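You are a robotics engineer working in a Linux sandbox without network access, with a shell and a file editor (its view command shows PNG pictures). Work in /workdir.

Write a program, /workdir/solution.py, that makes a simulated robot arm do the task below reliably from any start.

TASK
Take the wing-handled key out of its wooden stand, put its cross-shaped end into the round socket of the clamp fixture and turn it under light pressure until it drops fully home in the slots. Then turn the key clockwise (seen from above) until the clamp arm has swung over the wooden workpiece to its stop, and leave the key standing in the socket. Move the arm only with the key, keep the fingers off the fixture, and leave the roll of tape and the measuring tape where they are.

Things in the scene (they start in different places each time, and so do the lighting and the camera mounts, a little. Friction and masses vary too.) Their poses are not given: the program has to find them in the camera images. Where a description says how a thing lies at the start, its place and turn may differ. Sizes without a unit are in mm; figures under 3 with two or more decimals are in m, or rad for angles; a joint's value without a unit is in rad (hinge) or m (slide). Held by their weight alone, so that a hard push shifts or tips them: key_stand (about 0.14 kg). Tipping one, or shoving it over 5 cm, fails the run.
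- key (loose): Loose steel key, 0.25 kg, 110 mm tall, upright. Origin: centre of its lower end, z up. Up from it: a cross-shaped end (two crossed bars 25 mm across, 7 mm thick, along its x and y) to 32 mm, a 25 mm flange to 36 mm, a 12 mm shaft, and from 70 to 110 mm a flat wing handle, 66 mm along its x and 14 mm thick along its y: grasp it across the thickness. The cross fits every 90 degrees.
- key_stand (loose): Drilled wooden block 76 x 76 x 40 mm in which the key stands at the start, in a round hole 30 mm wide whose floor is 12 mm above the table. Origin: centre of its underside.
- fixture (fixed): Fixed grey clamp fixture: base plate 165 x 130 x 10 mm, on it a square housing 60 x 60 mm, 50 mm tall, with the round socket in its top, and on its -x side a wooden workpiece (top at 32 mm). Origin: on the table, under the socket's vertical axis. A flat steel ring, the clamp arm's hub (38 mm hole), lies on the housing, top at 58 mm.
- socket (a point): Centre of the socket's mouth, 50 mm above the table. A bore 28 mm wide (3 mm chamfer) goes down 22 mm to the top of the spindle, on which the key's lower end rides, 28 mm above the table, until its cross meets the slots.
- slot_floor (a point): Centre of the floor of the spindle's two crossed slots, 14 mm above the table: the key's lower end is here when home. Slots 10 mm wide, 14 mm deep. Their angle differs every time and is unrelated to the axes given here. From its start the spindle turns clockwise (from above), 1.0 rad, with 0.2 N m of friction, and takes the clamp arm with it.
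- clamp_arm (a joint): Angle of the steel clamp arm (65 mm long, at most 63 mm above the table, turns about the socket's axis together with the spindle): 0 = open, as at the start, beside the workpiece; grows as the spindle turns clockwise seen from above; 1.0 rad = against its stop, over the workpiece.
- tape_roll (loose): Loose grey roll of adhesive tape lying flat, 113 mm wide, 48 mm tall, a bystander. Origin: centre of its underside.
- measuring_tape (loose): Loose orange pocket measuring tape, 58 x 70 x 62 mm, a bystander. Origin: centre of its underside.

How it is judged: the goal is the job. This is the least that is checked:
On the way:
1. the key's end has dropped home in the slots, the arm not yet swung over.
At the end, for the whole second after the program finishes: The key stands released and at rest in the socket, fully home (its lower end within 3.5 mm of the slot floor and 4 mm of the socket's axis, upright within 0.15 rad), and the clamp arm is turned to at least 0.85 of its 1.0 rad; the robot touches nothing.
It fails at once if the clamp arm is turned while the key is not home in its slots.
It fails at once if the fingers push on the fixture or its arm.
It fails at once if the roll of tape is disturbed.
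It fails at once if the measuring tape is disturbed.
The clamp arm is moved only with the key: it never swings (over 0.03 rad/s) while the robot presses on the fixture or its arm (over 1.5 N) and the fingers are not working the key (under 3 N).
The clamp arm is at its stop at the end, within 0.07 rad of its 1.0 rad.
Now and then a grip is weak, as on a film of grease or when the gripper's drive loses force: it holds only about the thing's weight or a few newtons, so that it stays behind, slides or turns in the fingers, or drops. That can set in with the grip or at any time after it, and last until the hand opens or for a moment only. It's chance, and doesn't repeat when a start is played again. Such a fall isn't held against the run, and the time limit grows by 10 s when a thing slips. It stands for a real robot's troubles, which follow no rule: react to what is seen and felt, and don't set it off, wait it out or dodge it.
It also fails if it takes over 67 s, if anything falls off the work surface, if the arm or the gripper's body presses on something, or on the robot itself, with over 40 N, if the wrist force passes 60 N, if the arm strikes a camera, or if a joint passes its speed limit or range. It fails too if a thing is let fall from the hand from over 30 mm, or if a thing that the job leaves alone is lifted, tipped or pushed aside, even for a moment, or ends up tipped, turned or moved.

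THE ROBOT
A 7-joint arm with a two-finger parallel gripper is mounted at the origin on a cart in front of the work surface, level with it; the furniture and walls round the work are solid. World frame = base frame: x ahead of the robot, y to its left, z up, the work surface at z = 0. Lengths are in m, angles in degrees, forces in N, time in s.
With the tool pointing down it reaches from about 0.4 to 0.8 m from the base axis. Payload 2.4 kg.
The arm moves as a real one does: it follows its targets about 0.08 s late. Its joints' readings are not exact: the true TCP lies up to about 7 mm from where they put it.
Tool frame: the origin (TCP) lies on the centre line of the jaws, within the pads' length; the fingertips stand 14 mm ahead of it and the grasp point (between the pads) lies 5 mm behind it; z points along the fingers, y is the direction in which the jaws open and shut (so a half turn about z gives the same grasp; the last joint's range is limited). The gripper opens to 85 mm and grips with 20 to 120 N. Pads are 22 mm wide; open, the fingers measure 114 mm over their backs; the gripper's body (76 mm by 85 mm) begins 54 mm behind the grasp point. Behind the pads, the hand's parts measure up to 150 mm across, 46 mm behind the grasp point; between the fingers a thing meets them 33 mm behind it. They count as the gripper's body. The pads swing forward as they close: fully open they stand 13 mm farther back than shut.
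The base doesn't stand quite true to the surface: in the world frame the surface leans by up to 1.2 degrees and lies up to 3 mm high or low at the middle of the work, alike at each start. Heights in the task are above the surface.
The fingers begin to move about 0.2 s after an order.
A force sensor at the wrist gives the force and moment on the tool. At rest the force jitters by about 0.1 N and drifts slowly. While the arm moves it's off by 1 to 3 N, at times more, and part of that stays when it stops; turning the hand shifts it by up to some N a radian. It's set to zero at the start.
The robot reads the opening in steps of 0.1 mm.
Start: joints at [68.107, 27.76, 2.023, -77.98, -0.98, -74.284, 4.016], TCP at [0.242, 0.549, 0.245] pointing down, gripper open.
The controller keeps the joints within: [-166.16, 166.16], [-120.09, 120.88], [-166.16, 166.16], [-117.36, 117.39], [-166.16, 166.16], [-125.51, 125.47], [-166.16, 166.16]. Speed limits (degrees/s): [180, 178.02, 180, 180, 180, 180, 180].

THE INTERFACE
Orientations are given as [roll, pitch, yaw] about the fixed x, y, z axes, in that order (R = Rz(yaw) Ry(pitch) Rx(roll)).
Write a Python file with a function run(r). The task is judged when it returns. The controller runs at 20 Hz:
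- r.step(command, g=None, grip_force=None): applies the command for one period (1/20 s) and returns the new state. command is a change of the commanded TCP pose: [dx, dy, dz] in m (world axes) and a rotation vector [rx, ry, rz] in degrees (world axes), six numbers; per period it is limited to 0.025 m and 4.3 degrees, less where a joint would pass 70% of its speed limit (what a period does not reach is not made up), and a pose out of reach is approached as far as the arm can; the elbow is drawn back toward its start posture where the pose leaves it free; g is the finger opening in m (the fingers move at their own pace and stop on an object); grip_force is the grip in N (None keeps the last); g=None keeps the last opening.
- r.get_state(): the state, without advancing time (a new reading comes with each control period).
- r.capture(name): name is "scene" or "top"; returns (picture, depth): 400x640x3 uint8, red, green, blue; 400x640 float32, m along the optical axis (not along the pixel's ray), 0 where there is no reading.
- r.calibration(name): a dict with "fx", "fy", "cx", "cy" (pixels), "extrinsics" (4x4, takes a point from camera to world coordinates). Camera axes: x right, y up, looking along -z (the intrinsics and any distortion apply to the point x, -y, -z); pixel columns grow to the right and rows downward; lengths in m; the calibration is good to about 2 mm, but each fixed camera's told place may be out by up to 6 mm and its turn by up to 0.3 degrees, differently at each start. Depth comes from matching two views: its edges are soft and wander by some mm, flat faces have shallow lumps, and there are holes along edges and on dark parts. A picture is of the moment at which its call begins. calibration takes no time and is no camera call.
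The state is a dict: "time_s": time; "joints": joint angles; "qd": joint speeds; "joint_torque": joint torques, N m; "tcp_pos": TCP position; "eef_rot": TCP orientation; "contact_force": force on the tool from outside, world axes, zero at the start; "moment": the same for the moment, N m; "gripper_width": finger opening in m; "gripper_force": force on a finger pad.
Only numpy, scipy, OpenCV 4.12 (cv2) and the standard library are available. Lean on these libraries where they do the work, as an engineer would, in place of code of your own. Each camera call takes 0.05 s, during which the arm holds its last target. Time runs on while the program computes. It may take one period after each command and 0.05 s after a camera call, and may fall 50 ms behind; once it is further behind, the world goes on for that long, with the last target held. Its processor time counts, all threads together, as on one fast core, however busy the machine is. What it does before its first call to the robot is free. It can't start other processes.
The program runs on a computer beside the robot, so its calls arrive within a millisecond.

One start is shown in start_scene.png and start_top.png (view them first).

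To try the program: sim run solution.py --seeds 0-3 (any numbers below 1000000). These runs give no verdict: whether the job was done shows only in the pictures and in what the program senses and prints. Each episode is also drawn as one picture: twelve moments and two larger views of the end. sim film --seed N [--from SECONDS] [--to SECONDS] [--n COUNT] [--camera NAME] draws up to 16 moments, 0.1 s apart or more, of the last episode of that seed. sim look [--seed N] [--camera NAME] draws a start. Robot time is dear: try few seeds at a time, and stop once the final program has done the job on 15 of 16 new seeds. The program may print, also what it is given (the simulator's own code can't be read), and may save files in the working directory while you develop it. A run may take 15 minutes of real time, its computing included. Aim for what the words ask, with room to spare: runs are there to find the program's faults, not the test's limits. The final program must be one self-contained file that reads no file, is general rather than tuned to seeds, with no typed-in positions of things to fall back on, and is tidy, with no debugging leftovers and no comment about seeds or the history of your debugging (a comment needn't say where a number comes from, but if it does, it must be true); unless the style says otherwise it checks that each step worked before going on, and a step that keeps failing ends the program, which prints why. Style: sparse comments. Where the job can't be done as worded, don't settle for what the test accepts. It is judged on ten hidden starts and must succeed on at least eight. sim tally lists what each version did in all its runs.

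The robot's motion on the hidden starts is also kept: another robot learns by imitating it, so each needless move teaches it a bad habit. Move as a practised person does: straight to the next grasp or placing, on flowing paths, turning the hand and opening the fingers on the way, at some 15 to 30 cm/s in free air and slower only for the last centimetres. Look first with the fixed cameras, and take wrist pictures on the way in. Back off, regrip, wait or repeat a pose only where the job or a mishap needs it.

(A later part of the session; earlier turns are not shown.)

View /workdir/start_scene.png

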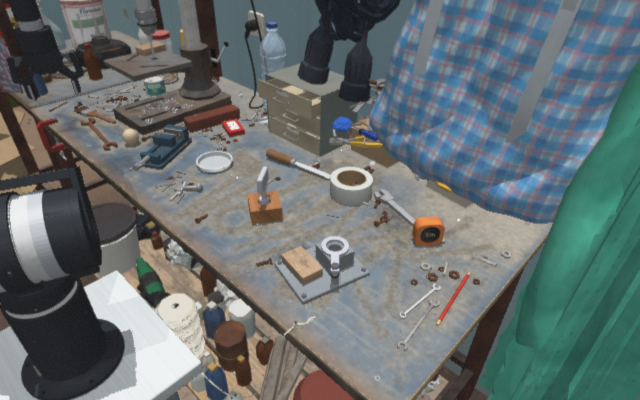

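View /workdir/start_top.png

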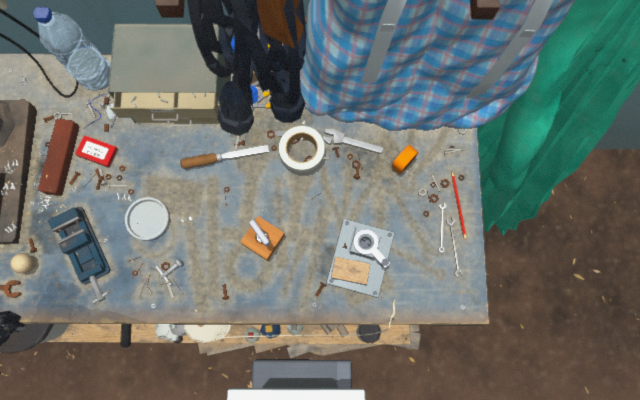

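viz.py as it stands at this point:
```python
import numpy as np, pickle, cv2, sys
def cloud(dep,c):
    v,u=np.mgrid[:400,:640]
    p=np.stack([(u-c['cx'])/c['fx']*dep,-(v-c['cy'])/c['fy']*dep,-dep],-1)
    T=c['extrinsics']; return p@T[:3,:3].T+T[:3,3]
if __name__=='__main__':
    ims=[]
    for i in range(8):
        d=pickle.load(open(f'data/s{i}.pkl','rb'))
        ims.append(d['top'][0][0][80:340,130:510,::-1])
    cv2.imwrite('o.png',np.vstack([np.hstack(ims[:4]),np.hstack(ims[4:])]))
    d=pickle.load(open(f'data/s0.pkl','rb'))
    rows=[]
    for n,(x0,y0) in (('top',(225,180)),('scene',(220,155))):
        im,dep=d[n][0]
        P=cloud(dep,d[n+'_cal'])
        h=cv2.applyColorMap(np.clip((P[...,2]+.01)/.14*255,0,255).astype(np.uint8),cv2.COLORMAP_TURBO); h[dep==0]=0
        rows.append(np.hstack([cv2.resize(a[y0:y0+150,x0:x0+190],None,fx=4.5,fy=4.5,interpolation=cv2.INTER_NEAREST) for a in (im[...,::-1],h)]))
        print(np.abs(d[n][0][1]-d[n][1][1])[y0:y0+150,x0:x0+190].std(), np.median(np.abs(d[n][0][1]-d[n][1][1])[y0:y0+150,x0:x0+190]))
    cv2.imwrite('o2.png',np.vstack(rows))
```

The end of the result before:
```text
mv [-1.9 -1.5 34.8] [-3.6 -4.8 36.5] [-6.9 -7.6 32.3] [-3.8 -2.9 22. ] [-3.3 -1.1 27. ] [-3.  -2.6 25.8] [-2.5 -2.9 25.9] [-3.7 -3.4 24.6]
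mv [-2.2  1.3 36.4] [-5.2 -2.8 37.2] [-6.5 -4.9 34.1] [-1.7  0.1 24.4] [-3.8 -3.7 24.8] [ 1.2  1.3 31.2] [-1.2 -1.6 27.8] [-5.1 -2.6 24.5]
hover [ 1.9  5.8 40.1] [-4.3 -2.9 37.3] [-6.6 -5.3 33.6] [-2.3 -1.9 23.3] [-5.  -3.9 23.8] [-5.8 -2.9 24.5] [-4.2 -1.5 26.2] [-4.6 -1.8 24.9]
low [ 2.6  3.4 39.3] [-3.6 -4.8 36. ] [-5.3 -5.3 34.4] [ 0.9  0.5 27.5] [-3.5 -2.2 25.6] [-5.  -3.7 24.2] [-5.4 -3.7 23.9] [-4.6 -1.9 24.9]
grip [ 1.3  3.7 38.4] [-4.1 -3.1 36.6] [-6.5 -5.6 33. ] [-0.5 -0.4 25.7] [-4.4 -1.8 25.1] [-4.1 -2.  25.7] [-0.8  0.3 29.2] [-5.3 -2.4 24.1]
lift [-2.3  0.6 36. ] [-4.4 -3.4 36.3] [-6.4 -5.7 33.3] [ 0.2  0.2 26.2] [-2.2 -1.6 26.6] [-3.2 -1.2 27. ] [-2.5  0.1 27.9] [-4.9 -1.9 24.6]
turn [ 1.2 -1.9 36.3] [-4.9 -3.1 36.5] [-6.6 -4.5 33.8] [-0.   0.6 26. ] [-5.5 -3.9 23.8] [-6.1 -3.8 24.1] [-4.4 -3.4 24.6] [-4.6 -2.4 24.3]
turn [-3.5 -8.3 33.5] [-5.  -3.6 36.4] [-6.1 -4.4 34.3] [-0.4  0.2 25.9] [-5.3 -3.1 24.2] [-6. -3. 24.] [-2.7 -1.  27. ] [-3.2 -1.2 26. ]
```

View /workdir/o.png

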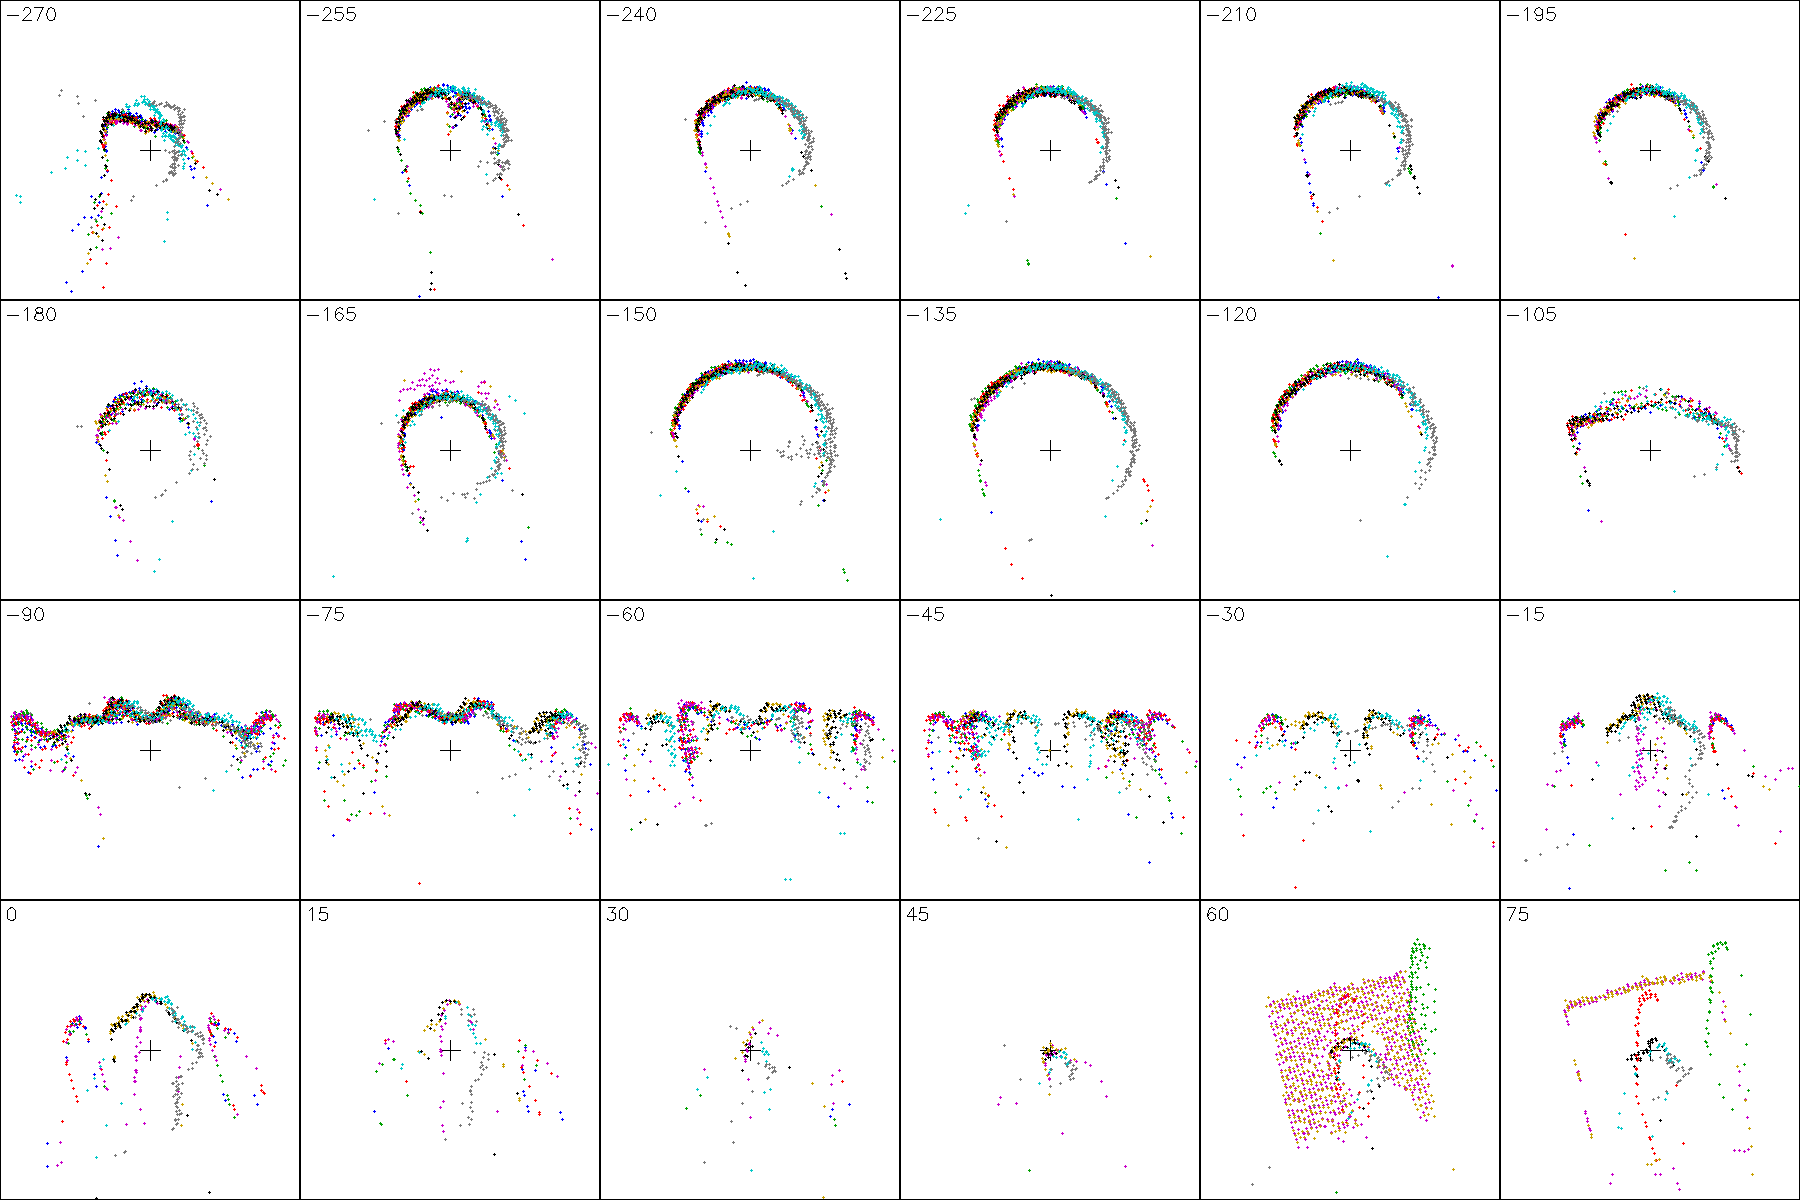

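```bash
cd /workdir; cat > v5.py <<'E'
from viz import *
from scipy.spatial.transform import Rotation as Rot
from scipy.ndimage import map_coordinates
def plane(P):
    q=P.reshape(-1,3); q=q[(q[:,0]>.4)&(q[:,0]<.75)&(abs(q[:,1])<.35)&(abs(q[:,2])<.025)]
    A=np.c_[q[:,0]-.58,q[:,1],np.ones(len(q))]; m=np.ones(len(q),bool)
    for t in (.012,.006,.004,.004):
        c=np.linalg.lstsq(A[m],q[m,2],rcond=None)[0]; m=abs(A@c-q[:,2])<t
    return c
def level(c,dep):
    k=plane(cloud(dep,c)); T=np.eye(4); T[:3,:3]=Rot.from_rotvec([k[1],-k[0],0]).as_matrix(); T[:3,3]=[.58,0,k[2]]-T[:3,:3]@[.58,0,0]
    c=dict(c); c['extrinsics']=np.linalg.inv(T)@c['extrinsics']; return c
def proj(p,c):
    T=c['extrinsics']; q=(p-T[:3,3])@T[:3,:3]; return np.stack([c['cx']+c['fx']*q[...,0]/-q[...,2],c['cy']-c['fy']*q[...,1]/-q[...,2]],-1).astype(np.float32)
rows=[];Hs=[]
for i in range(8):
    d=pickle.load(open(f'data/s{i}.pkl','rb')); row=[]
    for n in ('top','scene'):
        D=np.array([x[1] for x in d[n]]); dep=D.sum(0)/np.maximum((D>0).sum(0),1); c=level(d[n+'_cal'],dep); P=cloud(dep,c)
        im=np.mean([x[0] for x in d[n]],0).astype(np.float32)
        if n=='top':
            q=P[(dep>0)&(P[...,0]>.36)&(P[...,0]<.72)&(abs(P[...,1])<.32)]
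            from scipy.spatial import cKDTree
            hi=q[(q[:,2]>.052)&(q[:,2]<.065)]; t=cKDTree(hi[:,:2]); cand=q[(q[:,2]>.01)&(q[:,2]<.035)]
            sc=t.query_ball_point(cand[:,:2],.028,return_length=True); s=cand[sc>.93*sc.max()].mean(0)
            w=q[(abs(q[:,2]-.032)<.004)&(np.linalg.norm(q[:,:2]-s[:2],axis=1)<.115)&(np.linalg.norm(q[:,:2]-s[:2],axis=1)>.05)]
            w=w[np.linalg.norm(w-np.median(w,0),axis=1)<.05]; (_,_),(a,b),ang=cv2.minAreaRect((w[:,:2]*1e3).astype(np.float32))
            v=np.linalg.svd(w[:,:2]-w[:,:2].mean(0),full_matrices=False)[2][1]; v*=np.sign(v[0]); yaw=np.arctan2(v[1],v[0]); print(s,np.degrees(yaw))
        R=Rot.from_euler('z',yaw).as_matrix()
        for z in (.058,.032):
            X,Y=np.mgrid[.07:-.13:-.0008,.08:-.08:-.0008]; p=np.stack([X,Y,0*X],-1)@R.T+[s[0],s[1],z]
            uv=proj(p,c); o=cv2.remap(im,uv,None,cv2.INTER_CUBIC)[...,::-1].clip(0,255).astype(np.uint8).copy()
            cv2.drawMarker(o,(100,87),(0,0,255),markerSize=6)
            row.append(o)
    rows.append(np.vstack(row))
cv2.imwrite('o.png',np.hstack(rows))
E
python3 v5.py
```

View /workdir/o.png

```text
[ 0.47821489 -0.1584577   0.01678893] -24.53515190625481
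[0.56461227 0.19094741 0.01564722] 23.23396401409409
[ 0.58013835 -0.10854888  0.01794405] -17.6725133967391
[0.49789574 0.08526154 0.01762983] 6.893738438452762
[0.49496864 0.13038373 0.01654422] 4.525868808054854
[0.46448032 0.07278284 0.0141706 ] -8.916059594591012
[ 0.4683643  -0.17197248  0.01632997] -3.5218722080778346
[0.53599015 0.09992544 0.01657374] -12.441045389448899
```

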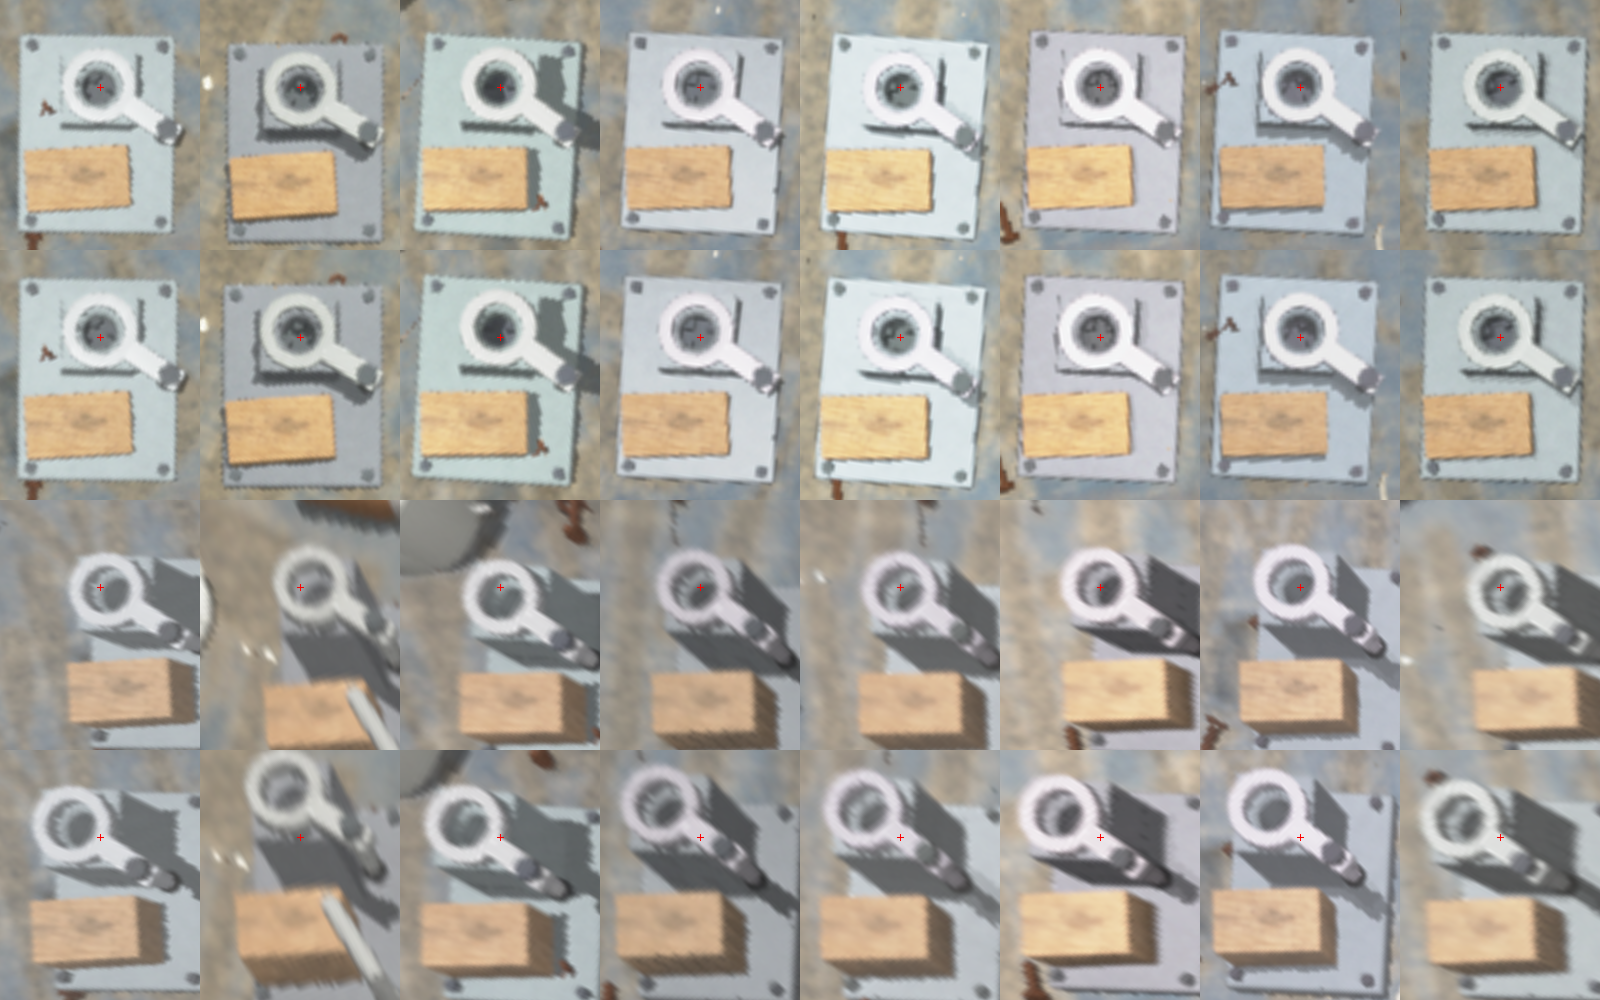

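```bash
cd /workdir; cat > part1.py <<'E'
"""Take the key from its stand, seat it in the clamp's socket and turn the clamp shut.

Positions are in the bench frame: the world frame levelled so that the work surface is z = 0.
"""
import cv2
import numpy as np
from scipy.optimize import least_squares
from scipy.spatial.transform import Rotation as Rot

cv2.setNumThreads(1)

DT = 0.05
UP = np.array([0.0, 0.0, 1.0])
AREA = np.array([[0.34, -0.42], [0.80, 0.42]])
CELL = 0.002

STAND_FLOOR, STAND_TOP = 0.012, 0.040
HUB_TOP, SPINDLE_TOP, SLOT_FLOOR = 0.058, 0.028, 0.014
ABOVE_THINGS = 0.068
KEY_LENGTH = 0.110
GRASP_HEIGHT = 0.087  # of the TCP above the key's lower end
BODY_RADIUS, BODY_SPAN = 0.0372, (-0.148, -0.122)  # the gripper's round base, in the tool frame


class Mishap(Exception):
    """A step did not work; the job can be taken up again from where the key is now."""


class Failure(Exception):
    """The job cannot go on."""


def turn_z(angle):
    return Rot.from_rotvec(angle * UP)


def wrap(angle, period=2 * np.pi):
    return (angle + period / 2) % period - period / 2


def heading(rot):
    x = rot.apply([1.0, 0.0, 0.0])
    return np.arctan2(x[1], x[0])


class Pose:
    def __init__(self, p=(0.0, 0.0, 0.0), rot=Rot.identity()):
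        self.p, self.rot = np.array(p, float), rot

    def __mul__(self, other):
        return Pose(self.apply(other.p), self.rot * other.rot)

    def apply(self, points):
        return points @ self.rot.as_matrix().T + self.p

    def inv(self):
        return Pose(-self.rot.inv().apply(self.p), self.rot.inv())

    def moved(self, shift):
        return Pose(self.p + shift, self.rot)


# ---------------------------------------------------------------- seeing

def grid(lo, hi, cell, z=0.0):
    x, y = np.meshgrid(np.arange(lo[0], hi[0] + cell / 2, cell),
                       np.arange(lo[1], hi[1] + cell / 2, cell), indexing="ij")
    return np.stack([x, y, np.full_like(x, z)], -1)


class Camera:
    def __init__(self, r, name):
        self.r, self.name = r, name
        c = r.calibration(name)
        self.focal, self.centre = np.array([c["fx"], -c["fy"]]), np.array([c["cx"], c["cy"]])
        told = np.asarray(c["extrinsics"])
        self.pose = self.told = Pose(told[:3, 3], Rot.from_matrix(told[:3, :3]))
        pixels = np.stack(np.meshgrid(np.arange(640), np.arange(400)), -1)
        self.rays = np.dstack([(pixels - self.centre) / self.focal, -np.ones((400, 640))])

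    def shoot(self):
        self.picture, self.depth = self.r.capture(self.name)

    def project(self, points):
        q = self.pose.inv().apply(points)
        return (self.centre + self.focal * q[..., :2] / -q[..., 2:]).astype(np.float32)

    def sample(self, image, points):
        return cv2.remap(image.astype(np.float32), self.project(points), None, cv2.INTER_LINEAR)

    def grey(self):
        return cv2.cvtColor(self.picture, cv2.COLOR_RGB2GRAY)

    def cloud(self):
        return self.pose.apply(self.rays * self.depth[..., None])

    def points_near(self, centre, radius):
        """Surface points within radius of centre, without those smeared over a depth edge."""
        u, v = self.project(centre)
        half = 1.2 * radius * self.focal[0] / np.linalg.norm(centre - self.pose.p)
        window = tuple(slice(max(int(c - half), 0), max(int(c + half), 0)) for c in (v, u))
        depth = self.depth[window]
        if depth.size == 0:
            return np.zeros((0, 3))
        step = cv2.morphologyEx(depth, cv2.MORPH_GRADIENT, cv2.getStructuringElement(cv2.MORPH_CROSS, (3, 3)))
        good = (depth > 0) & (step < 0.016)
        points = self.pose.apply(self.rays[window][good] * depth[good, None])
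        return points[np.linalg.norm(points - centre, axis=1) < radius]

    def level(self):
        """Correct the pose so that the work surface is seen at z = 0."""
        q = self.cloud()[::3, ::3].reshape(-1, 3)
        q = q[np.all((q[:, :2] > AREA[0]) & (q[:, :2] < AREA[1]), 1) & (abs(q[:, 2]) < 0.03)]
        middle = np.r_[AREA.mean(0), 0.0]
        a = np.c_[(q - middle)[:, :2], np.ones(len(q))]
        plane = np.array([0.0, 0.0, np.median(q[:, 2])])
        for band in (0.012, 0.006, 0.004, 0.004):
            near = abs(a @ plane - q[:, 2]) < band
            plane = np.linalg.lstsq(a[near], q[near, 2], rcond=None)[0]
        surface = Pose(middle + plane[2] * UP, Rot.from_rotvec([plane[1], -plane[0], 0.0]))
        self.pose = Pose(middle) * surface.inv() * self.pose

    def surface_texture(self):
        cells = grid(*AREA, CELL)
        raised = self.sample((abs(self.cloud()[..., 2]) > 0.007) & (self.depth > 0), cells) > 0.3
        flat = cv2.erode((~raised).astype(np.uint8), np.ones((7, 7), np.uint8))
        colour = self.sample(self.picture, cells)
        tint = np.log((colour[..., 0] + 10) / (colour[..., 2] + 10))
        blur = lambda sigma: (cv2.GaussianBlur(tint * flat, None, sigma)
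                              / (cv2.GaussianBlur(flat.astype(np.float32), None, sigma) + 1e-3))
        return blur(1.5) - blur(10), flat

    def align_to(self, other):
        """Correct the pose so that the stains on the work surface lie where the other camera sees them."""
        (mine, my_flat), (theirs, their_flat) = self.surface_texture(), other.surface_texture()
        m = 14
        match = cv2.matchTemplate(theirs * their_flat, (mine * my_flat)[m:-m, m:-m], cv2.TM_CCORR)
        du, dv = np.array(cv2.minMaxLoc(match)[3]) - m
        warp = np.float32([[1, 0, du], [0, 1, dv]])
        both = their_flat & np.roll(my_flat, (dv, du), (0, 1))
        try:
            _, warp = cv2.findTransformECC(mine, theirs, warp, cv2.MOTION_EUCLIDEAN,
                                           (cv2.TERM_CRITERIA_COUNT | cv2.TERM_CRITERIA_EPS, 12, 1e-4), both, 1)
        except cv2.error:
            raise Failure("the two cameras' views of the work surface do not match")
        corner = Pose(np.r_[AREA[0], 0.0])
        shift = Pose([warp[1, 2] * CELL, warp[0, 2] * CELL, 0.0], turn_z(np.arcsin(warp[0, 1])))
        self.pose = corner * shift * corner.inv() * self.pose

    def height_map(self):
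        q = self.cloud()[self.depth > 0]
        q = q[np.all((q[:, :2] > AREA[0]) & (q[:, :2] < AREA[1]), 1)]
        heights = np.full(grid(*AREA, CELL).shape[:2], -1.0, np.float32)
        np.maximum.at(heights, tuple(np.round((q[:, :2] - AREA[0]) / CELL).astype(int).T), q[:, 2])
        heights = np.where(heights < -0.5, cv2.dilate(heights, np.ones((3, 3), np.uint8)), heights)
        return np.clip(heights, 0.0, 0.16)


def within(q, centre, half):
    return np.all(abs(q[..., :2] - centre) < half, -1)


def fixture_heights(q):
    radius = np.hypot(q[..., 0], q[..., 1])
    return np.select(
        [radius < 0.014, radius < 0.019, radius < 0.029, within(q, 0, 0.030), within(q, (-0.073, 0.018), (0.025, 0.042))],
        [0.020, 0.050, HUB_TOP, 0.050, 0.032], 0.010)


def wing_heights(q):
    return np.where(within(q, 0, (0.033, 0.008)), 0.12, 0.0)


def match_heights(heights, model, size, yaws):
    """Best place and turn of a height model in a height map, and their rms difference there."""
    cells = grid((-size, -size), (size, size), CELL)
    best = (np.inf, None)
    for yaw in yaws:
        template = model(Pose(rot=turn_z(-yaw)).apply(cells)).astype(np.float32)
        cost, _, (u, v), _ = cv2.minMaxLoc(cv2.matchTemplate(heights, template, cv2.TM_SQDIFF))
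        if cost < best[0]:
            best = (cost, Pose(np.r_[AREA[0] + size + np.array([v, u]) * CELL, 0.0], turn_z(yaw)))
    return best[1], np.sqrt(max(best[0], 0.0) / cells[..., 0].size)


def match_bright(cam, centre, z, bright, size, search=0.005):
    """Centre of a bright shape at height z near the given centre, and how well it matches."""
    cell = 0.0005
    offsets = grid((-size, -size), (size, size), cell)
    shape = bright(offsets).astype(np.float32)
    view = cam.sample(cam.grey(), grid(centre[:2] - size - search, centre[:2] + size + search, cell, z))
    _, score, _, (u, v) = cv2.minMaxLoc(cv2.matchTemplate(view, shape, cv2.TM_CCORR))
    return np.r_[centre[:2] - search + np.array([v, u]) * cell, 0.0], score / abs(shape).sum()


def hub_edges(q):
    """Weights that respond to the bright hub ring's inner and outer edge."""
    radius = np.hypot(q[..., 0], q[..., 1])
    edge = lambda d: d * np.exp(-0.5 * (d / 0.0015) ** 2)
    return (edge(radius - 0.019) + edge(0.029 - radius)) / np.maximum(radius, 0.01)
E
cat > t1.py <<'E'
import pickle,time
exec(open('part1.py').read())
np.set_printoptions(suppress=True,linewidth=200,precision=1)
class R:
    def __init__(s,d): s.d=d
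    def calibration(s,n): return s.d[n+'_cal']
    def capture(s,n): return s.d[n][0]
tiles=[]
for i in range(8):
    r=R(pickle.load(open(f'data/s{i}.pkl','rb'))); t=time.process_time()
    top,sc=Camera(r,'top'),Camera(r,'scene')
    for c in (top,sc): c.shoot(); c.level()
    p0=sc.pose; sc.align_to(top); t1=time.process_time()
    H=top.height_map()
    fx,e=match_heights(np.minimum(H,.07),fixture_heights,.05,np.radians(np.arange(0,90,15)))
    k,e2=match_heights(np.where((H>.085)&(H<.14),.12,np.where(H>.14,.3,0)).astype(np.float32),wing_heights,.046,np.radians(np.arange(0,180,10)))
    a,sa=match_bright(top,fx.p,HUB_TOP,hub_edges,.035); b,sb=match_bright(sc,fx.p,HUB_TOP,hub_edges,.035)
    print(i,'%.2f %.2f'%(t1-t,time.process_time()-t1),((sc.pose*p0.inv()).apply(np.array([.55,0,0]))-[.55,0,0])*1e3,fx.p*1e3,'%.4f'%e,(a-fx.p)*1e3,(b-a)*1e3,'%.1f %.1f'%(sa,sb),k.p*1e3,np.degrees(heading(k.rot)).round(),'%.4f'%e2)
    if i<2: tiles.append(np.vstack([np.clip(c.surface_texture()[0]*c.surface_texture()[1]*600+128,0,255) for c in (top,sc)]+[H*1500]))
cv2.imwrite('o.png',cv2.resize(np.hstack(tiles),None,fx=1.6,fy=1.6))
E
OMP_NUM_THREADS=1 OPENBLAS_NUM_THREADS=1 python3 t1.py
```

View /workdir/o.png

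```text
0 0.19 0.09 [ 4.9  2.  -0. ] [ 480. -160.    0.] 0.0147 [1.  1.5 0. ] [-1.  -1.5  0. ] 18.5 22.0 [582. 220.   0.] 150.0 0.0311
1 0.15 0.10 [-8.6  4.9 -0. ] [566. 194.   0.] 0.0129 [-1.5 -3.   0. ] [-1.5 -1.   0. ] 22.7 16.1 [428.  28.   0.] 50.0 0.0224
2 0.15 0.10 [ 8.3 -3.5 -0. ] [ 584. -108.    0.] 0.0154 [-0.5  0.   0. ] [-1.5 -2.   0. ] 21.0 22.9 [434.  70.   0.] 120.0 0.0237
3 0.15 0.11 [ 0.5 -5.5  0. ] [502.  88.   0.] 0.0135 [-2. -1.  0.] [-1.  -1.5  0. ] 20.6 17.7 [ 520. -196.    0.] 60.0 0.0284
4 0.11 0.08 [-1.1 -1.2  0. ] [498. 134.   0.] 0.0140 [-3.  -2.5  0. ] [-1.5 -1.   0. ] 17.0 19.1 [ 630. -204.    0.] 50.0 0.0329
5 0.10 0.07 [-1.2 -1.5 -0. ] [468.  76.   0.] 0.0151 [-1.5 -2.5  0. ] [-0.5 -1.   0. ] 25.7 24.2 [ 630. -224.    0.] 110.0 0.0275
6 0.11 0.08 [-3.9 -7.2  0. ] [ 472. -172.    0.] 0.0153 [-1.  1.  0.] [-1.5 -1.   0. ] 23.7 24.8 [474. 136.   0.] 20.0 0.0235
7 0.10 0.08 [ 5.1  0.8 -0. ] [540. 102.   0.] 0.0158 [-2. -2.  0.] [-1. -2.  0.] 22.0 21.0 [558. -96.   0.] 20.0 0.0217
[ WARN:0@2.671] global loadsave.cpp:1063 imwrite_ Unsupported depth image for selected encoder is fallbacked to CV_8U.
```

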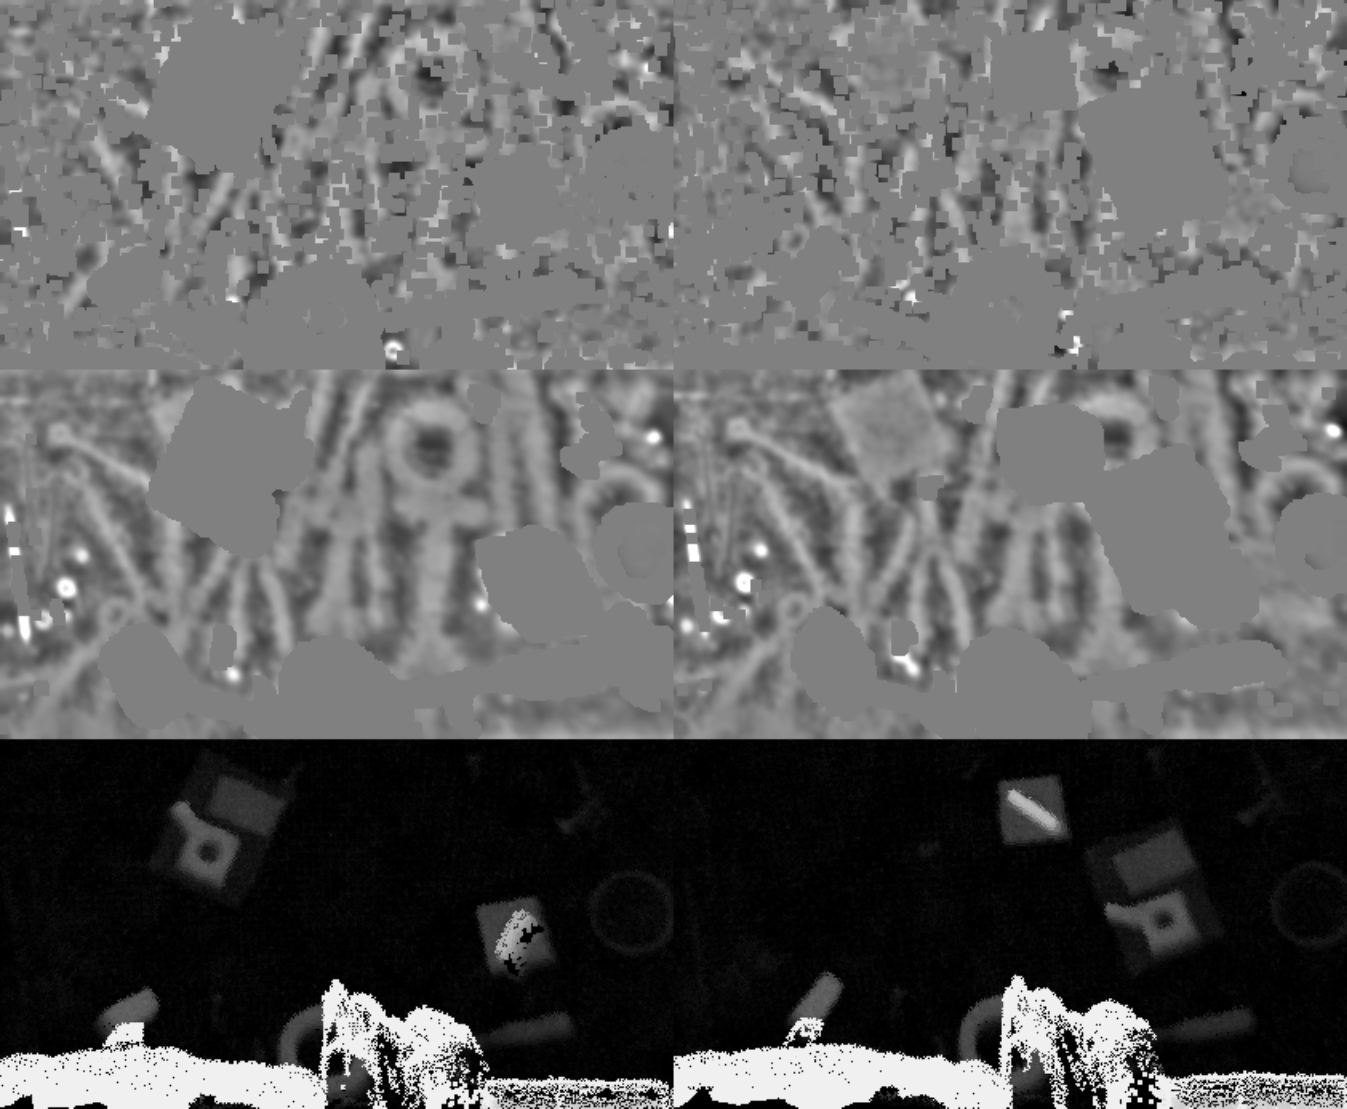

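```bash
cd /workdir; python3 - <<'E'
s=open('part1.py').read()
s=s.replace("""        raised = self.sample((abs(self.cloud()[..., 2]) > 0.007) & (self.depth > 0), cells) > 0.3
        flat = cv2.erode((~raised).astype(np.uint8), np.ones((7, 7), np.uint8))
""","""        heights = cv2.medianBlur(self.cloud()[..., 2].astype(np.float32), 5)
        flat = cv2.erode((abs(self.sample(heights, cells)) < 0.005).astype(np.uint8), np.ones((7, 7), np.uint8))
""")
s=s.replace("""        q = q[np.all((q[:, :2] > AREA[0]) & (q[:, :2] < AREA[1]), 1)]
        heights""","""        q = q[np.all((q[:, :2] > AREA[0]) & (q[:, :2] < AREA[1]), 1) & (q[:, 2] < 0.2)]
        heights""")
s+='''

def box_distance(q, z, half):
    d = abs(q - z * UP) - half
    return np.linalg.norm(np.maximum(d, 0), axis=1) + np.minimum(d.max(1), 0)


def key_distance(q):
    """Signed distance of points in the key's frame from its surface."""
    radial = np.c_[np.hypot(q[:, 0], q[:, 1]), np.zeros(len(q)), q[:, 2]]
    return np.min([box_distance(q, 0.016, (0.0125, 0.0035, 0.016)),
                   box_distance(q, 0.016, (0.0035, 0.0125, 0.016)),
                   box_distance(radial, 0.034, (0.0125, 1, 0.002)),
                   box_distance(radial, 0.053, (0.006, 1, 0.02)),
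                   box_distance(q, 0.090, (0.030, 0.004, 0.017)) - 0.003], 0)


def fit_key(points, guess, spread):
    """Key pose that fits the points, and the share of them on its surface.

    spread: how far the guess may be out, along and about the key's axes at the wing.
    """
    points = points[::len(points) // 500 + 1]
    wing = Pose(GRASP_HEIGHT * UP)
    local = (guess * wing).inv().apply(points)

    def distances(x):
        step = x * spread
        return key_distance((local - step[:3]) @ Rot.from_rotvec(step[3:]).as_matrix() + wing.p)

    def residuals(x):
        d = distances(x) / 0.002
        return np.r_[np.sign(d) * np.sqrt(np.log1p(d * d)), x]

    x = least_squares(residuals, np.zeros(6), method="lm", max_nfev=90, xtol=1e-3, ftol=1e-3).x
    step = Pose(x[:3] * spread[:3], Rot.from_rotvec(x[3:] * spread[3:]))
    return guess * wing * step * wing.inv(), np.mean(abs(distances(x)) < 0.003)
'''
open('part1.py','w').write(s)
E
cat > t1.py <<'E'
import pickle,time
exec(open('part1.py').read())
np.set_printoptions(suppress=True,linewidth=200,precision=1)
class R:
    def __init__(s,d): s.d=d
    def calibration(s,n): return s.d[n+'_cal']
    def capture(s,n): return s.d[n][0]
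for i in range(8):
    r=R(pickle.load(open(f'data/s{i}.pkl','rb'))); t=time.process_time()
    top,sc=Camera(r,'top'),Camera(r,'scene')
    for c in (top,sc): c.shoot(); c.level()
    p0=sc.pose; sc.align_to(top); t1=time.process_time()
    H=top.height_map()
    fx,e=match_heights(np.minimum(H,.07),fixture_heights,.05,np.radians(np.arange(0,90,15)))
    k,e2=match_heights(np.where((H>.095)&(H<.135),.12,np.where(H>.135,.3,0)).astype(np.float32),wing_heights,.046,np.radians(np.arange(0,180,10)))
    a,sa=match_bright(top,fx.p,HUB_TOP,hub_edges,.035); b,sb=match_bright(sc,fx.p,HUB_TOP,hub_edges,.035)
    k=k.moved(.012*UP)
    pts=[c.points_near(k.p+.085*UP,.055) for c in (top,sc)]; pts=[p[p[:,2]>.046] for p in pts]
    sp=np.array([.005,.005,.001,.002,.002,.1]); t2=time.process_time()
    ks=[fit_key(p,k,sp) for p in pts+[np.vstack(pts)]]; t3=time.process_time()-t2
    # stand centre from colour
    im=top.picture.astype(np.float32); og=(im[...,0]-im[...,2])/(im[...,0]+im[...,2]+1)
    g=grid(k.p[:2]-.065,k.p[:2]+.065,.0005,.04); v=top.sample(og,g)
    best=(-1e9,)
    for yaw in np.radians(np.arange(0,90,2)):
        q=Pose(rot=turn_z(-yaw)).apply(grid((-.058,-.058),(.058,.058),.0005)); dd=.038-abs(q[...,:2]).max(-1)
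        _,s_,_,(u,w)=cv2.minMaxLoc(cv2.matchTemplate(v,(dd*np.exp(-.5*(dd/.0015)**2)).astype(np.float32),cv2.TM_CCORR))
        if s_>best[0]: best=(s_,np.r_[k.p[:2]-.007+np.array([w,u])*.0005,.012])
    print(i,'hub',(b-a)*1e3,'key',[len(p) for p in pts],*[((x.p-best[1])*1e3,int(np.degrees(heading(x.rot))),round(float(f),2)) for x,f in ks],'%.3f %.3f'%(e2,t3))
    P=np.vstack([c.cloud()[c.depth>0] for c in (top,sc)]); P=P[(abs(P[:,1])<.35)&(P[:,0]>.4)&(P[:,2]>.14)]
    if i==0:
        for z in np.arange(.15,.8,.1):
            print('%.2f'%z,[int(1e3*np.min(np.r_[2,P[(abs(P[:,2]-z)<.05)&(abs(P[:,1]-y)<.05)][:,0]])) for y in np.arange(-.3,.31,.1)])
E
OMP_NUM_THREADS=1 OPENBLAS_NUM_THREADS=1 python3 t1.py | sed 's/array//g'
```

```text
0 hub [-2. -2.  0.] key [123, 226] (([10.2,  2.5, -1.2]), 148, 0.89) (([7.1, 1.1, 0. ]), 138, 0.82) (([ 7.1,  1.4, -1.3]), 139, 0.81) 0.029 0.054
0.15 [721, 719, 740, 752, 710, 729, 756]
0.25 [721, 723, 736, 705, 673, 698, 809]
0.35 [751, 744, 742, 706, 671, 700, 888]
0.45 [763, 752, 751, 659, 695, 762, 893]
0.55 [749, 760, 761, 655, 686, 765, 2000]
0.65 [695, 696, 782, 652, 671, 696, 2000]
0.75 [695, 696, 2000, 642, 675, 697, 2000]
1 hub [-2.  -1.5  0. ] key [74, 121] (([ 4.8,  0.5, -0. ]), 53, 0.85) (([ 0. , -2.8,  0.3]), 46, 0.99) (([-0.1, -2.5,  0. ]), 47, 0.91) 0.022 0.040
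2 hub [-2. -3.  0.] key [94, 329] (([2.8, 6. , 0.5]), 112, 0.85) (([ 0.4,  0.3, -0.2]), 114, 0.97) (([ 0.4,  0.4, -0.3]), 114, 0.91) 0.020 0.046
3 hub [-1. -3.  0.] key [128, 230] (([2.4, 3.1, 0.6]), 55, 0.83) (([ 1.1, -2.3, -0.7]), 59, 0.98) (([ 0.8, -2. , -0. ]), 60, 0.91) 0.025 0.042
4 hub [-1.5 -2.   0. ] key [151, 142] (([-3.3, -1.2, -0.7]), 44, 0.86) (([ 0.3, -1.8,  0.2]), 48, 0.95) (([-0.9, -0.5, -0.2]), 50, 0.86) 0.029 0.028
5 hub [-1. -2.  0.] key [90, 432] (([ 2.8, -1.1,  0.2]), 109, 0.84) (([-1.4, -1. , -0.7]), 110, 0.96) (([-0.8, -2.1, -0.6]), 110, 0.92) 0.024 0.041
6 hub [-1.5 -1.   0. ] key [77, 259] (([ 4.4,  3.1, -0.3]), 17, 0.83) (([ 2.3,  1.8, -0.2]), 9, 0.97) (([ 2.4,  1.8, -0.4]), 10, 0.91) 0.022 0.027
7 hub [-1.5 -3.   0. ] key [93, 172] (([ 2. , -3.4,  0.1]), 17, 0.85) (([ 1.7, -1.3, -0.3]), 17, 0.98) (([ 2.2, -2. , -0.4]), 15, 0.92) 0.020 0.033
```

```bash
cd /workdir; python3 - <<'E'
s=open('t1.py').read()
s=s.replace("for i in range(8):","tiles=[]\nfor i in range(8):")
s=s[:s.index("    P=np.vstack")]+'''
    col=[]
    for c in (top,sc):
        uv=c.project(k.p+.06*UP); o=np.round(uv).astype(int)-30
        im=cv2.resize(c.picture[o[1]:o[1]+60,o[0]:o[0]+60,::-1],None,fx=8,fy=8,interpolation=cv2.INTER_CUBIC)
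        def dr(P,cl): cv2.polylines(im,[np.round((c.project(P)-o+.5)*8).astype(np.int32)],True,cl)
        for pose,cl in ((ks[2][0],(0,0,255)),(Pose(best[1],ks[2][0].rot),(0,255,0))):
            dr(pose.apply(np.array([[-.033,-.007,.107],[.033,-.007,.107],[.033,.007,.107],[-.033,.007,.107]])),cl)
            t=np.linspace(0,6.28,30); dr(pose.apply(np.c_[.0125*np.cos(t),.0125*np.sin(t),.036+0*t]),cl)
        col.append(im)
    tiles.append(np.vstack(col))
cv2.imwrite('o.png',np.vstack([np.hstack(tiles[:4]),np.hstack(tiles[4:])]))
'''
open('t1.py','w').write(s)
E
python3 t1.py >/dev/null
```

View /workdir/o.png

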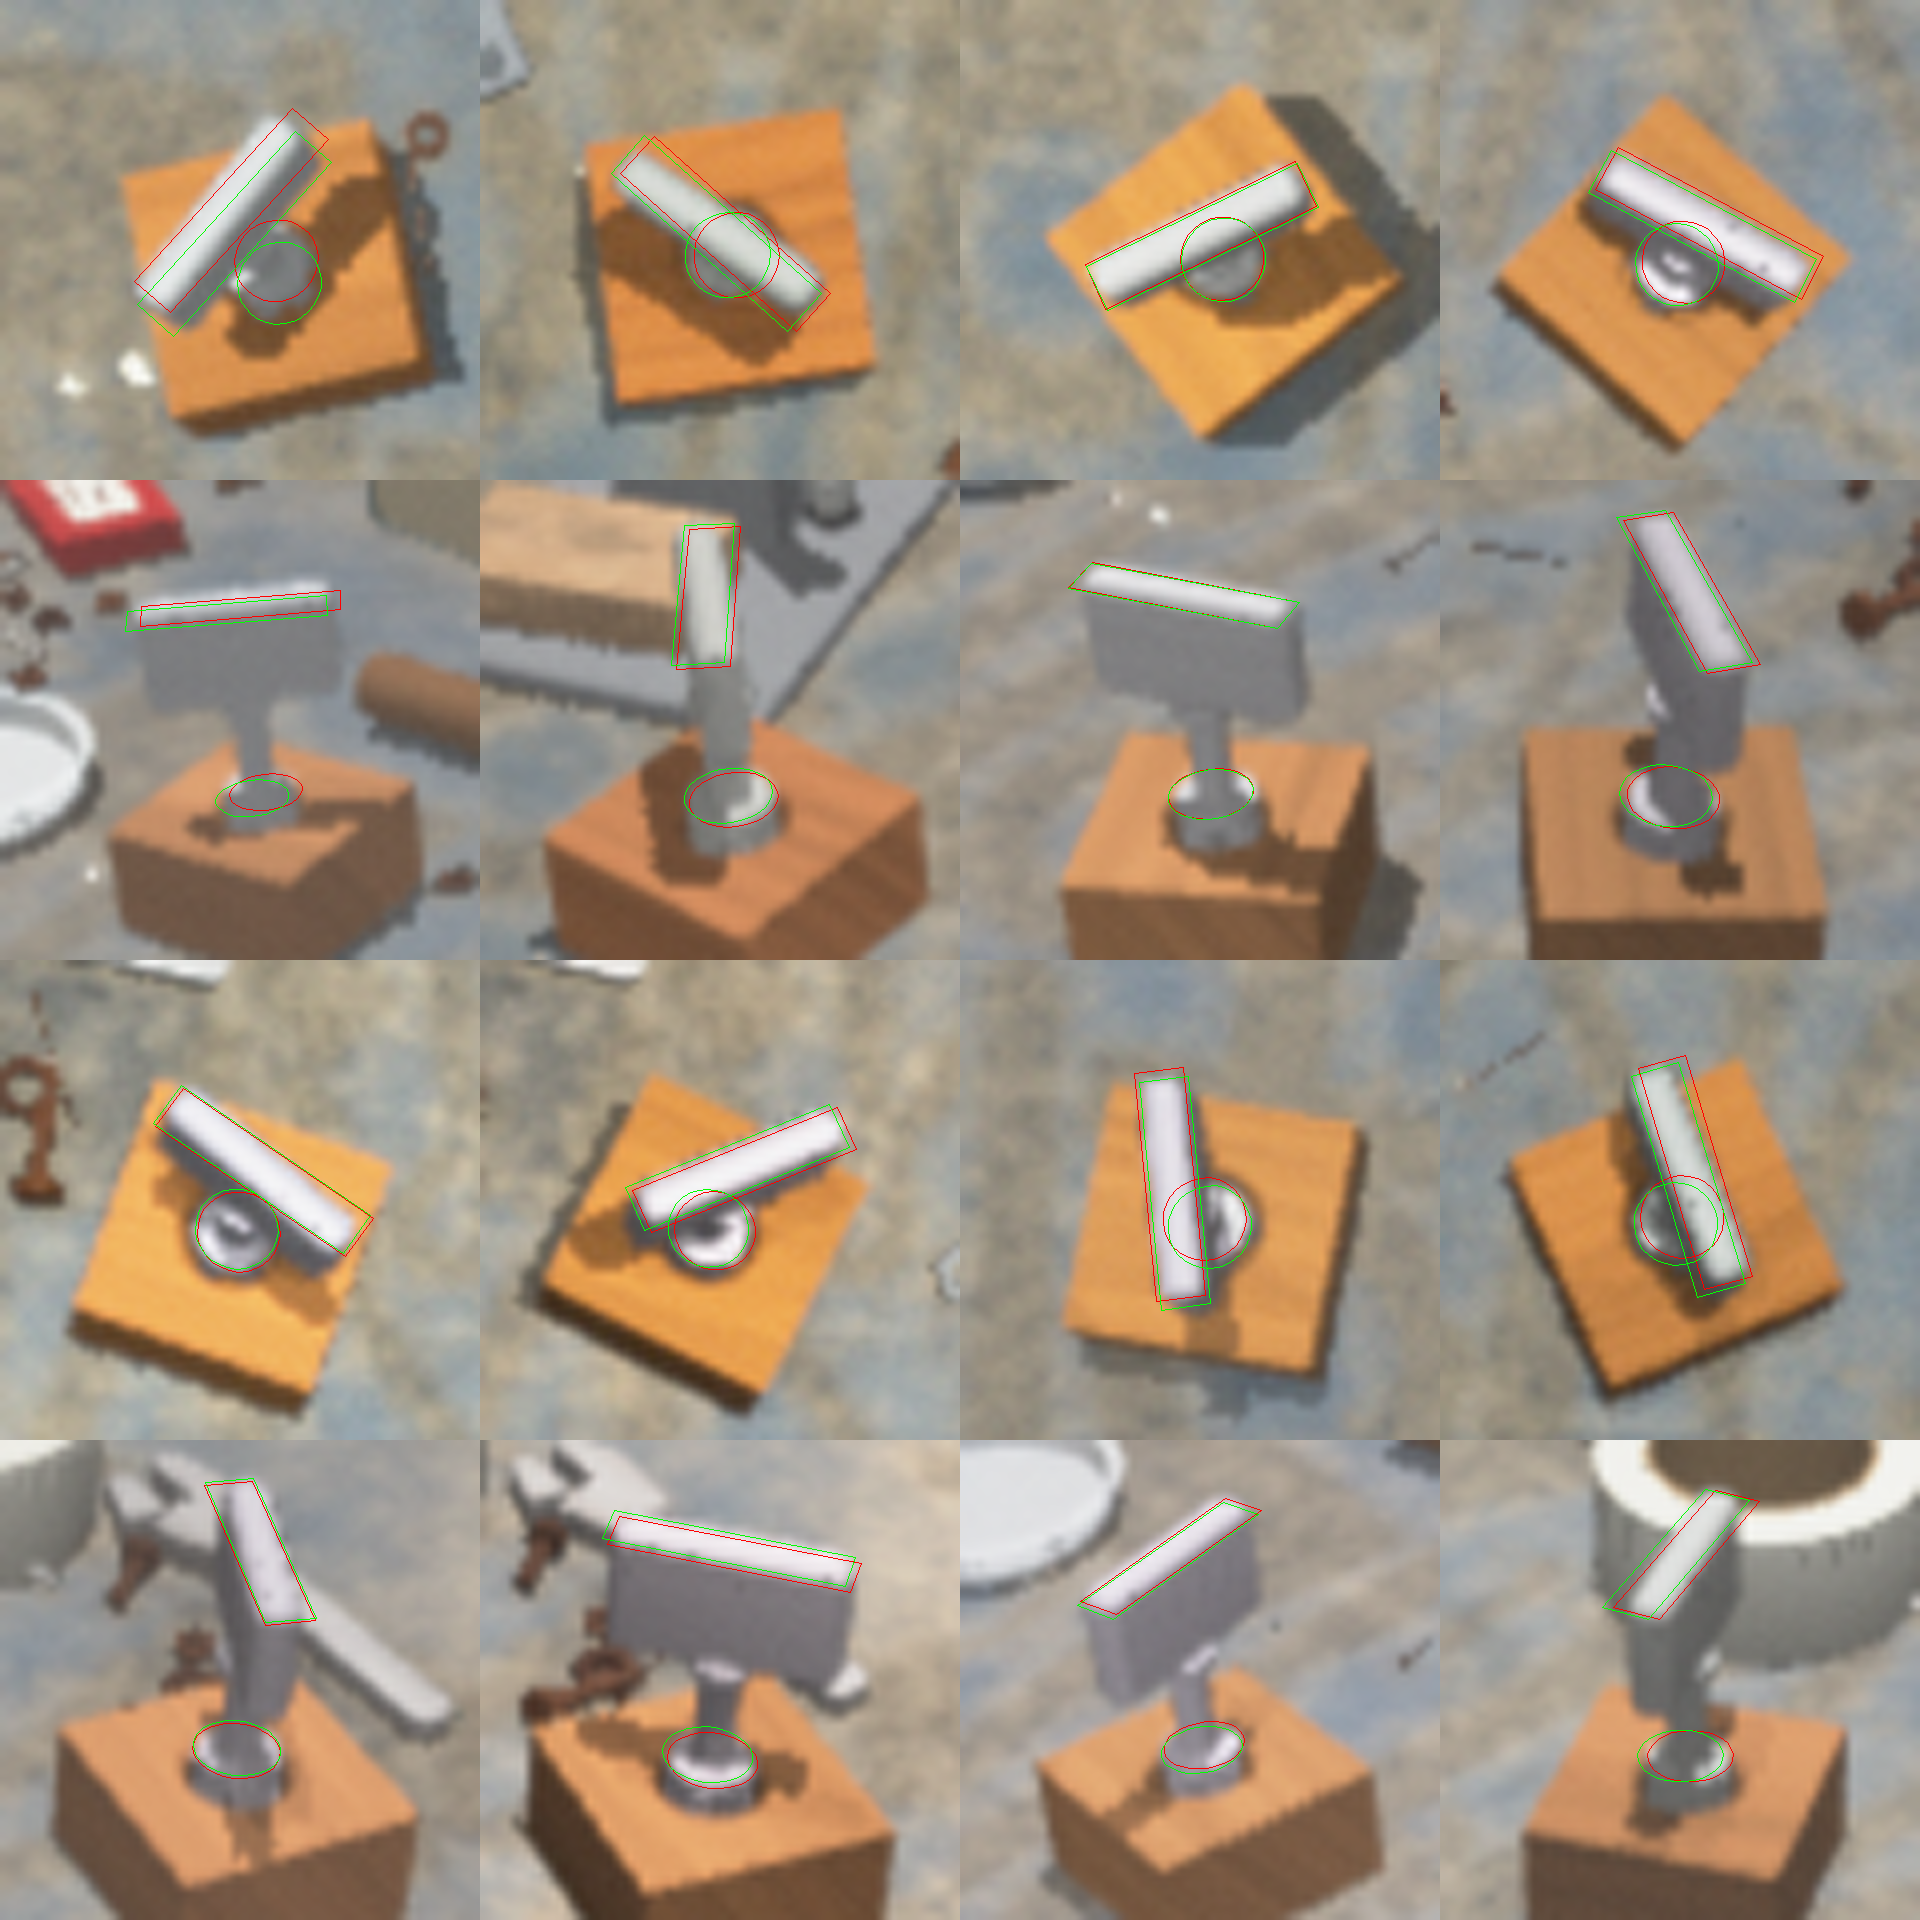

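```bash
cd /workdir; python3 - <<'E'
s=open('part1.py').read()
a=s.index("def match_bright"); b=s.index("def box_distance")
s=s[:a]+'''def match_outline(cams, guess, z, inside, size, turns=(0.0,)):
    """Refine the pose of a bright, level shape at height z on the colour pictures' edges.

    inside(q) is the distance of q inside the shape's outline.
    """
    cell, search = 0.0005, 0.007
    offsets = grid((-size, -size), (size, size), cell)
    cells = grid(guess.p[:2] - size - search, guess.p[:2] + size + search, cell, z)
    view = sum(cam.sample(cam.picture.min(2), cells) for cam in cams) / len(cams)
    best = (-np.inf, None)
    for turn in turns:
        rot = turn_z(turn) * guess.rot
        d = inside(Pose(rot=rot.inv()).apply(offsets))
        edges = d * np.exp(-0.5 * (d / 0.0015) ** 2)
        edges = np.where(edges > 0, edges / edges[edges > 0].sum(), -edges / edges[edges < 0].sum())
        _, contrast, _, (u, v) = cv2.minMaxLoc(cv2.matchTemplate(view, edges.astype(np.float32), cv2.TM_CCORR))
        if contrast > best[0]:
            best = (contrast, Pose(guess.p + (v * cell - search, u * cell - search, 0.0), rot))
    return best[1], best[0]


def inside_hub(q):
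    return 0.005 - abs(np.hypot(q[..., 0], q[..., 1]) - 0.024)


def inside_wing_top(q):
    return np.minimum(0.031 - abs(q[..., 0]), 0.0055 - abs(q[..., 1]))


'''+s[b:]
open('part1.py','w').write(s)
s=open('t1.py').read()
s=s.replace("a,sa=match_bright(top,fx.p,HUB_TOP,hub_edges,.035); b,sb=match_bright(sc,fx.p,HUB_TOP,hub_edges,.035)","a,sa=match_outline([top],fx,HUB_TOP,inside_hub,.035); b,sb=match_outline([sc],fx,HUB_TOP,inside_hub,.035); a=a.p;b=b.p")
a=s.index("    print(i,'hub'")
s=s[:a]+'''    t=time.process_time()
    o=[match_outline(cs,Pose(ks[2][0].p,turn_z(heading(ks[2][0].rot))),.121,inside_wing_top,.037,np.radians(np.arange(-8,8.1,2))) for cs in ([top],[sc],[top,sc])]
    print(i,(b-a)*1e3,round(sa),*[(((x.p-best[1])*1e3)[:2],int(np.degrees(heading(x.rot))),round(float(f))) for x,f in o],time.process_time()-t)
'''
open('t1.py','w').write(s)
E
OMP_NUM_THREADS=1 OPENBLAS_NUM_THREADS=1 python3 t1.py | sed 's/array//g'
```

```text
0 [-1.5 -2.   0. ] 38 (([5.6, 4.9]), 143, 69) (([4.1, 3.4]), 143, 27) (([5.6, 4.9]), 143, 47) 0.1334685899999999
1 [-2.  -1.5  0. ] 43 (([ 0.9, -1. ]), 55, 77) (([ 0.4, -1. ]), 53, 44) (([ 0.9, -0.5]), 55, 60) 0.12405877699999968
2 [-2. -3.  0.] 43 (([1.4, 1.9]), 114, 84) (([-0.1, -1.6]), 114, 41) (([1.4, 0.9]), 114, 59) 0.13391731300000043
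3 [-1. -3.  0.] 40 (([ 0.3, -1. ]), 58, 80) (([-1.7, -4. ]), 58, 43) (([-0.2, -1.5]), 58, 61) 0.09654843199999963
4 [-1.  -1.5  0. ] 36 (([-0.4,  0.5]), 44, 84) (([-3.4, -3.5]), 42, 45) (([-0.9, -0.5]), 44, 62) 0.10241449399999958
5 [-1. -2.  0.] 49 (([-0.3, -0.1]), 110, 83) (([-2.3, -2.6]), 112, 39) (([-0.8, -0.6]), 110, 56) 0.0915742220000002
6 [-1.5 -1.5  0. ] 48 (([0.4, 0.8]), 10, 78) (([-0.1,  0.8]), 12, 40) (([0.4, 0.8]), 10, 59) 0.1333676240000008
7 [-1. -3.  0.] 43 (([ 0.7, -1. ]), 21, 75) (([-0.3, -3.5]), 21, 57) (([ 0.7, -2. ]), 21, 62) 0.11371243599999925
```

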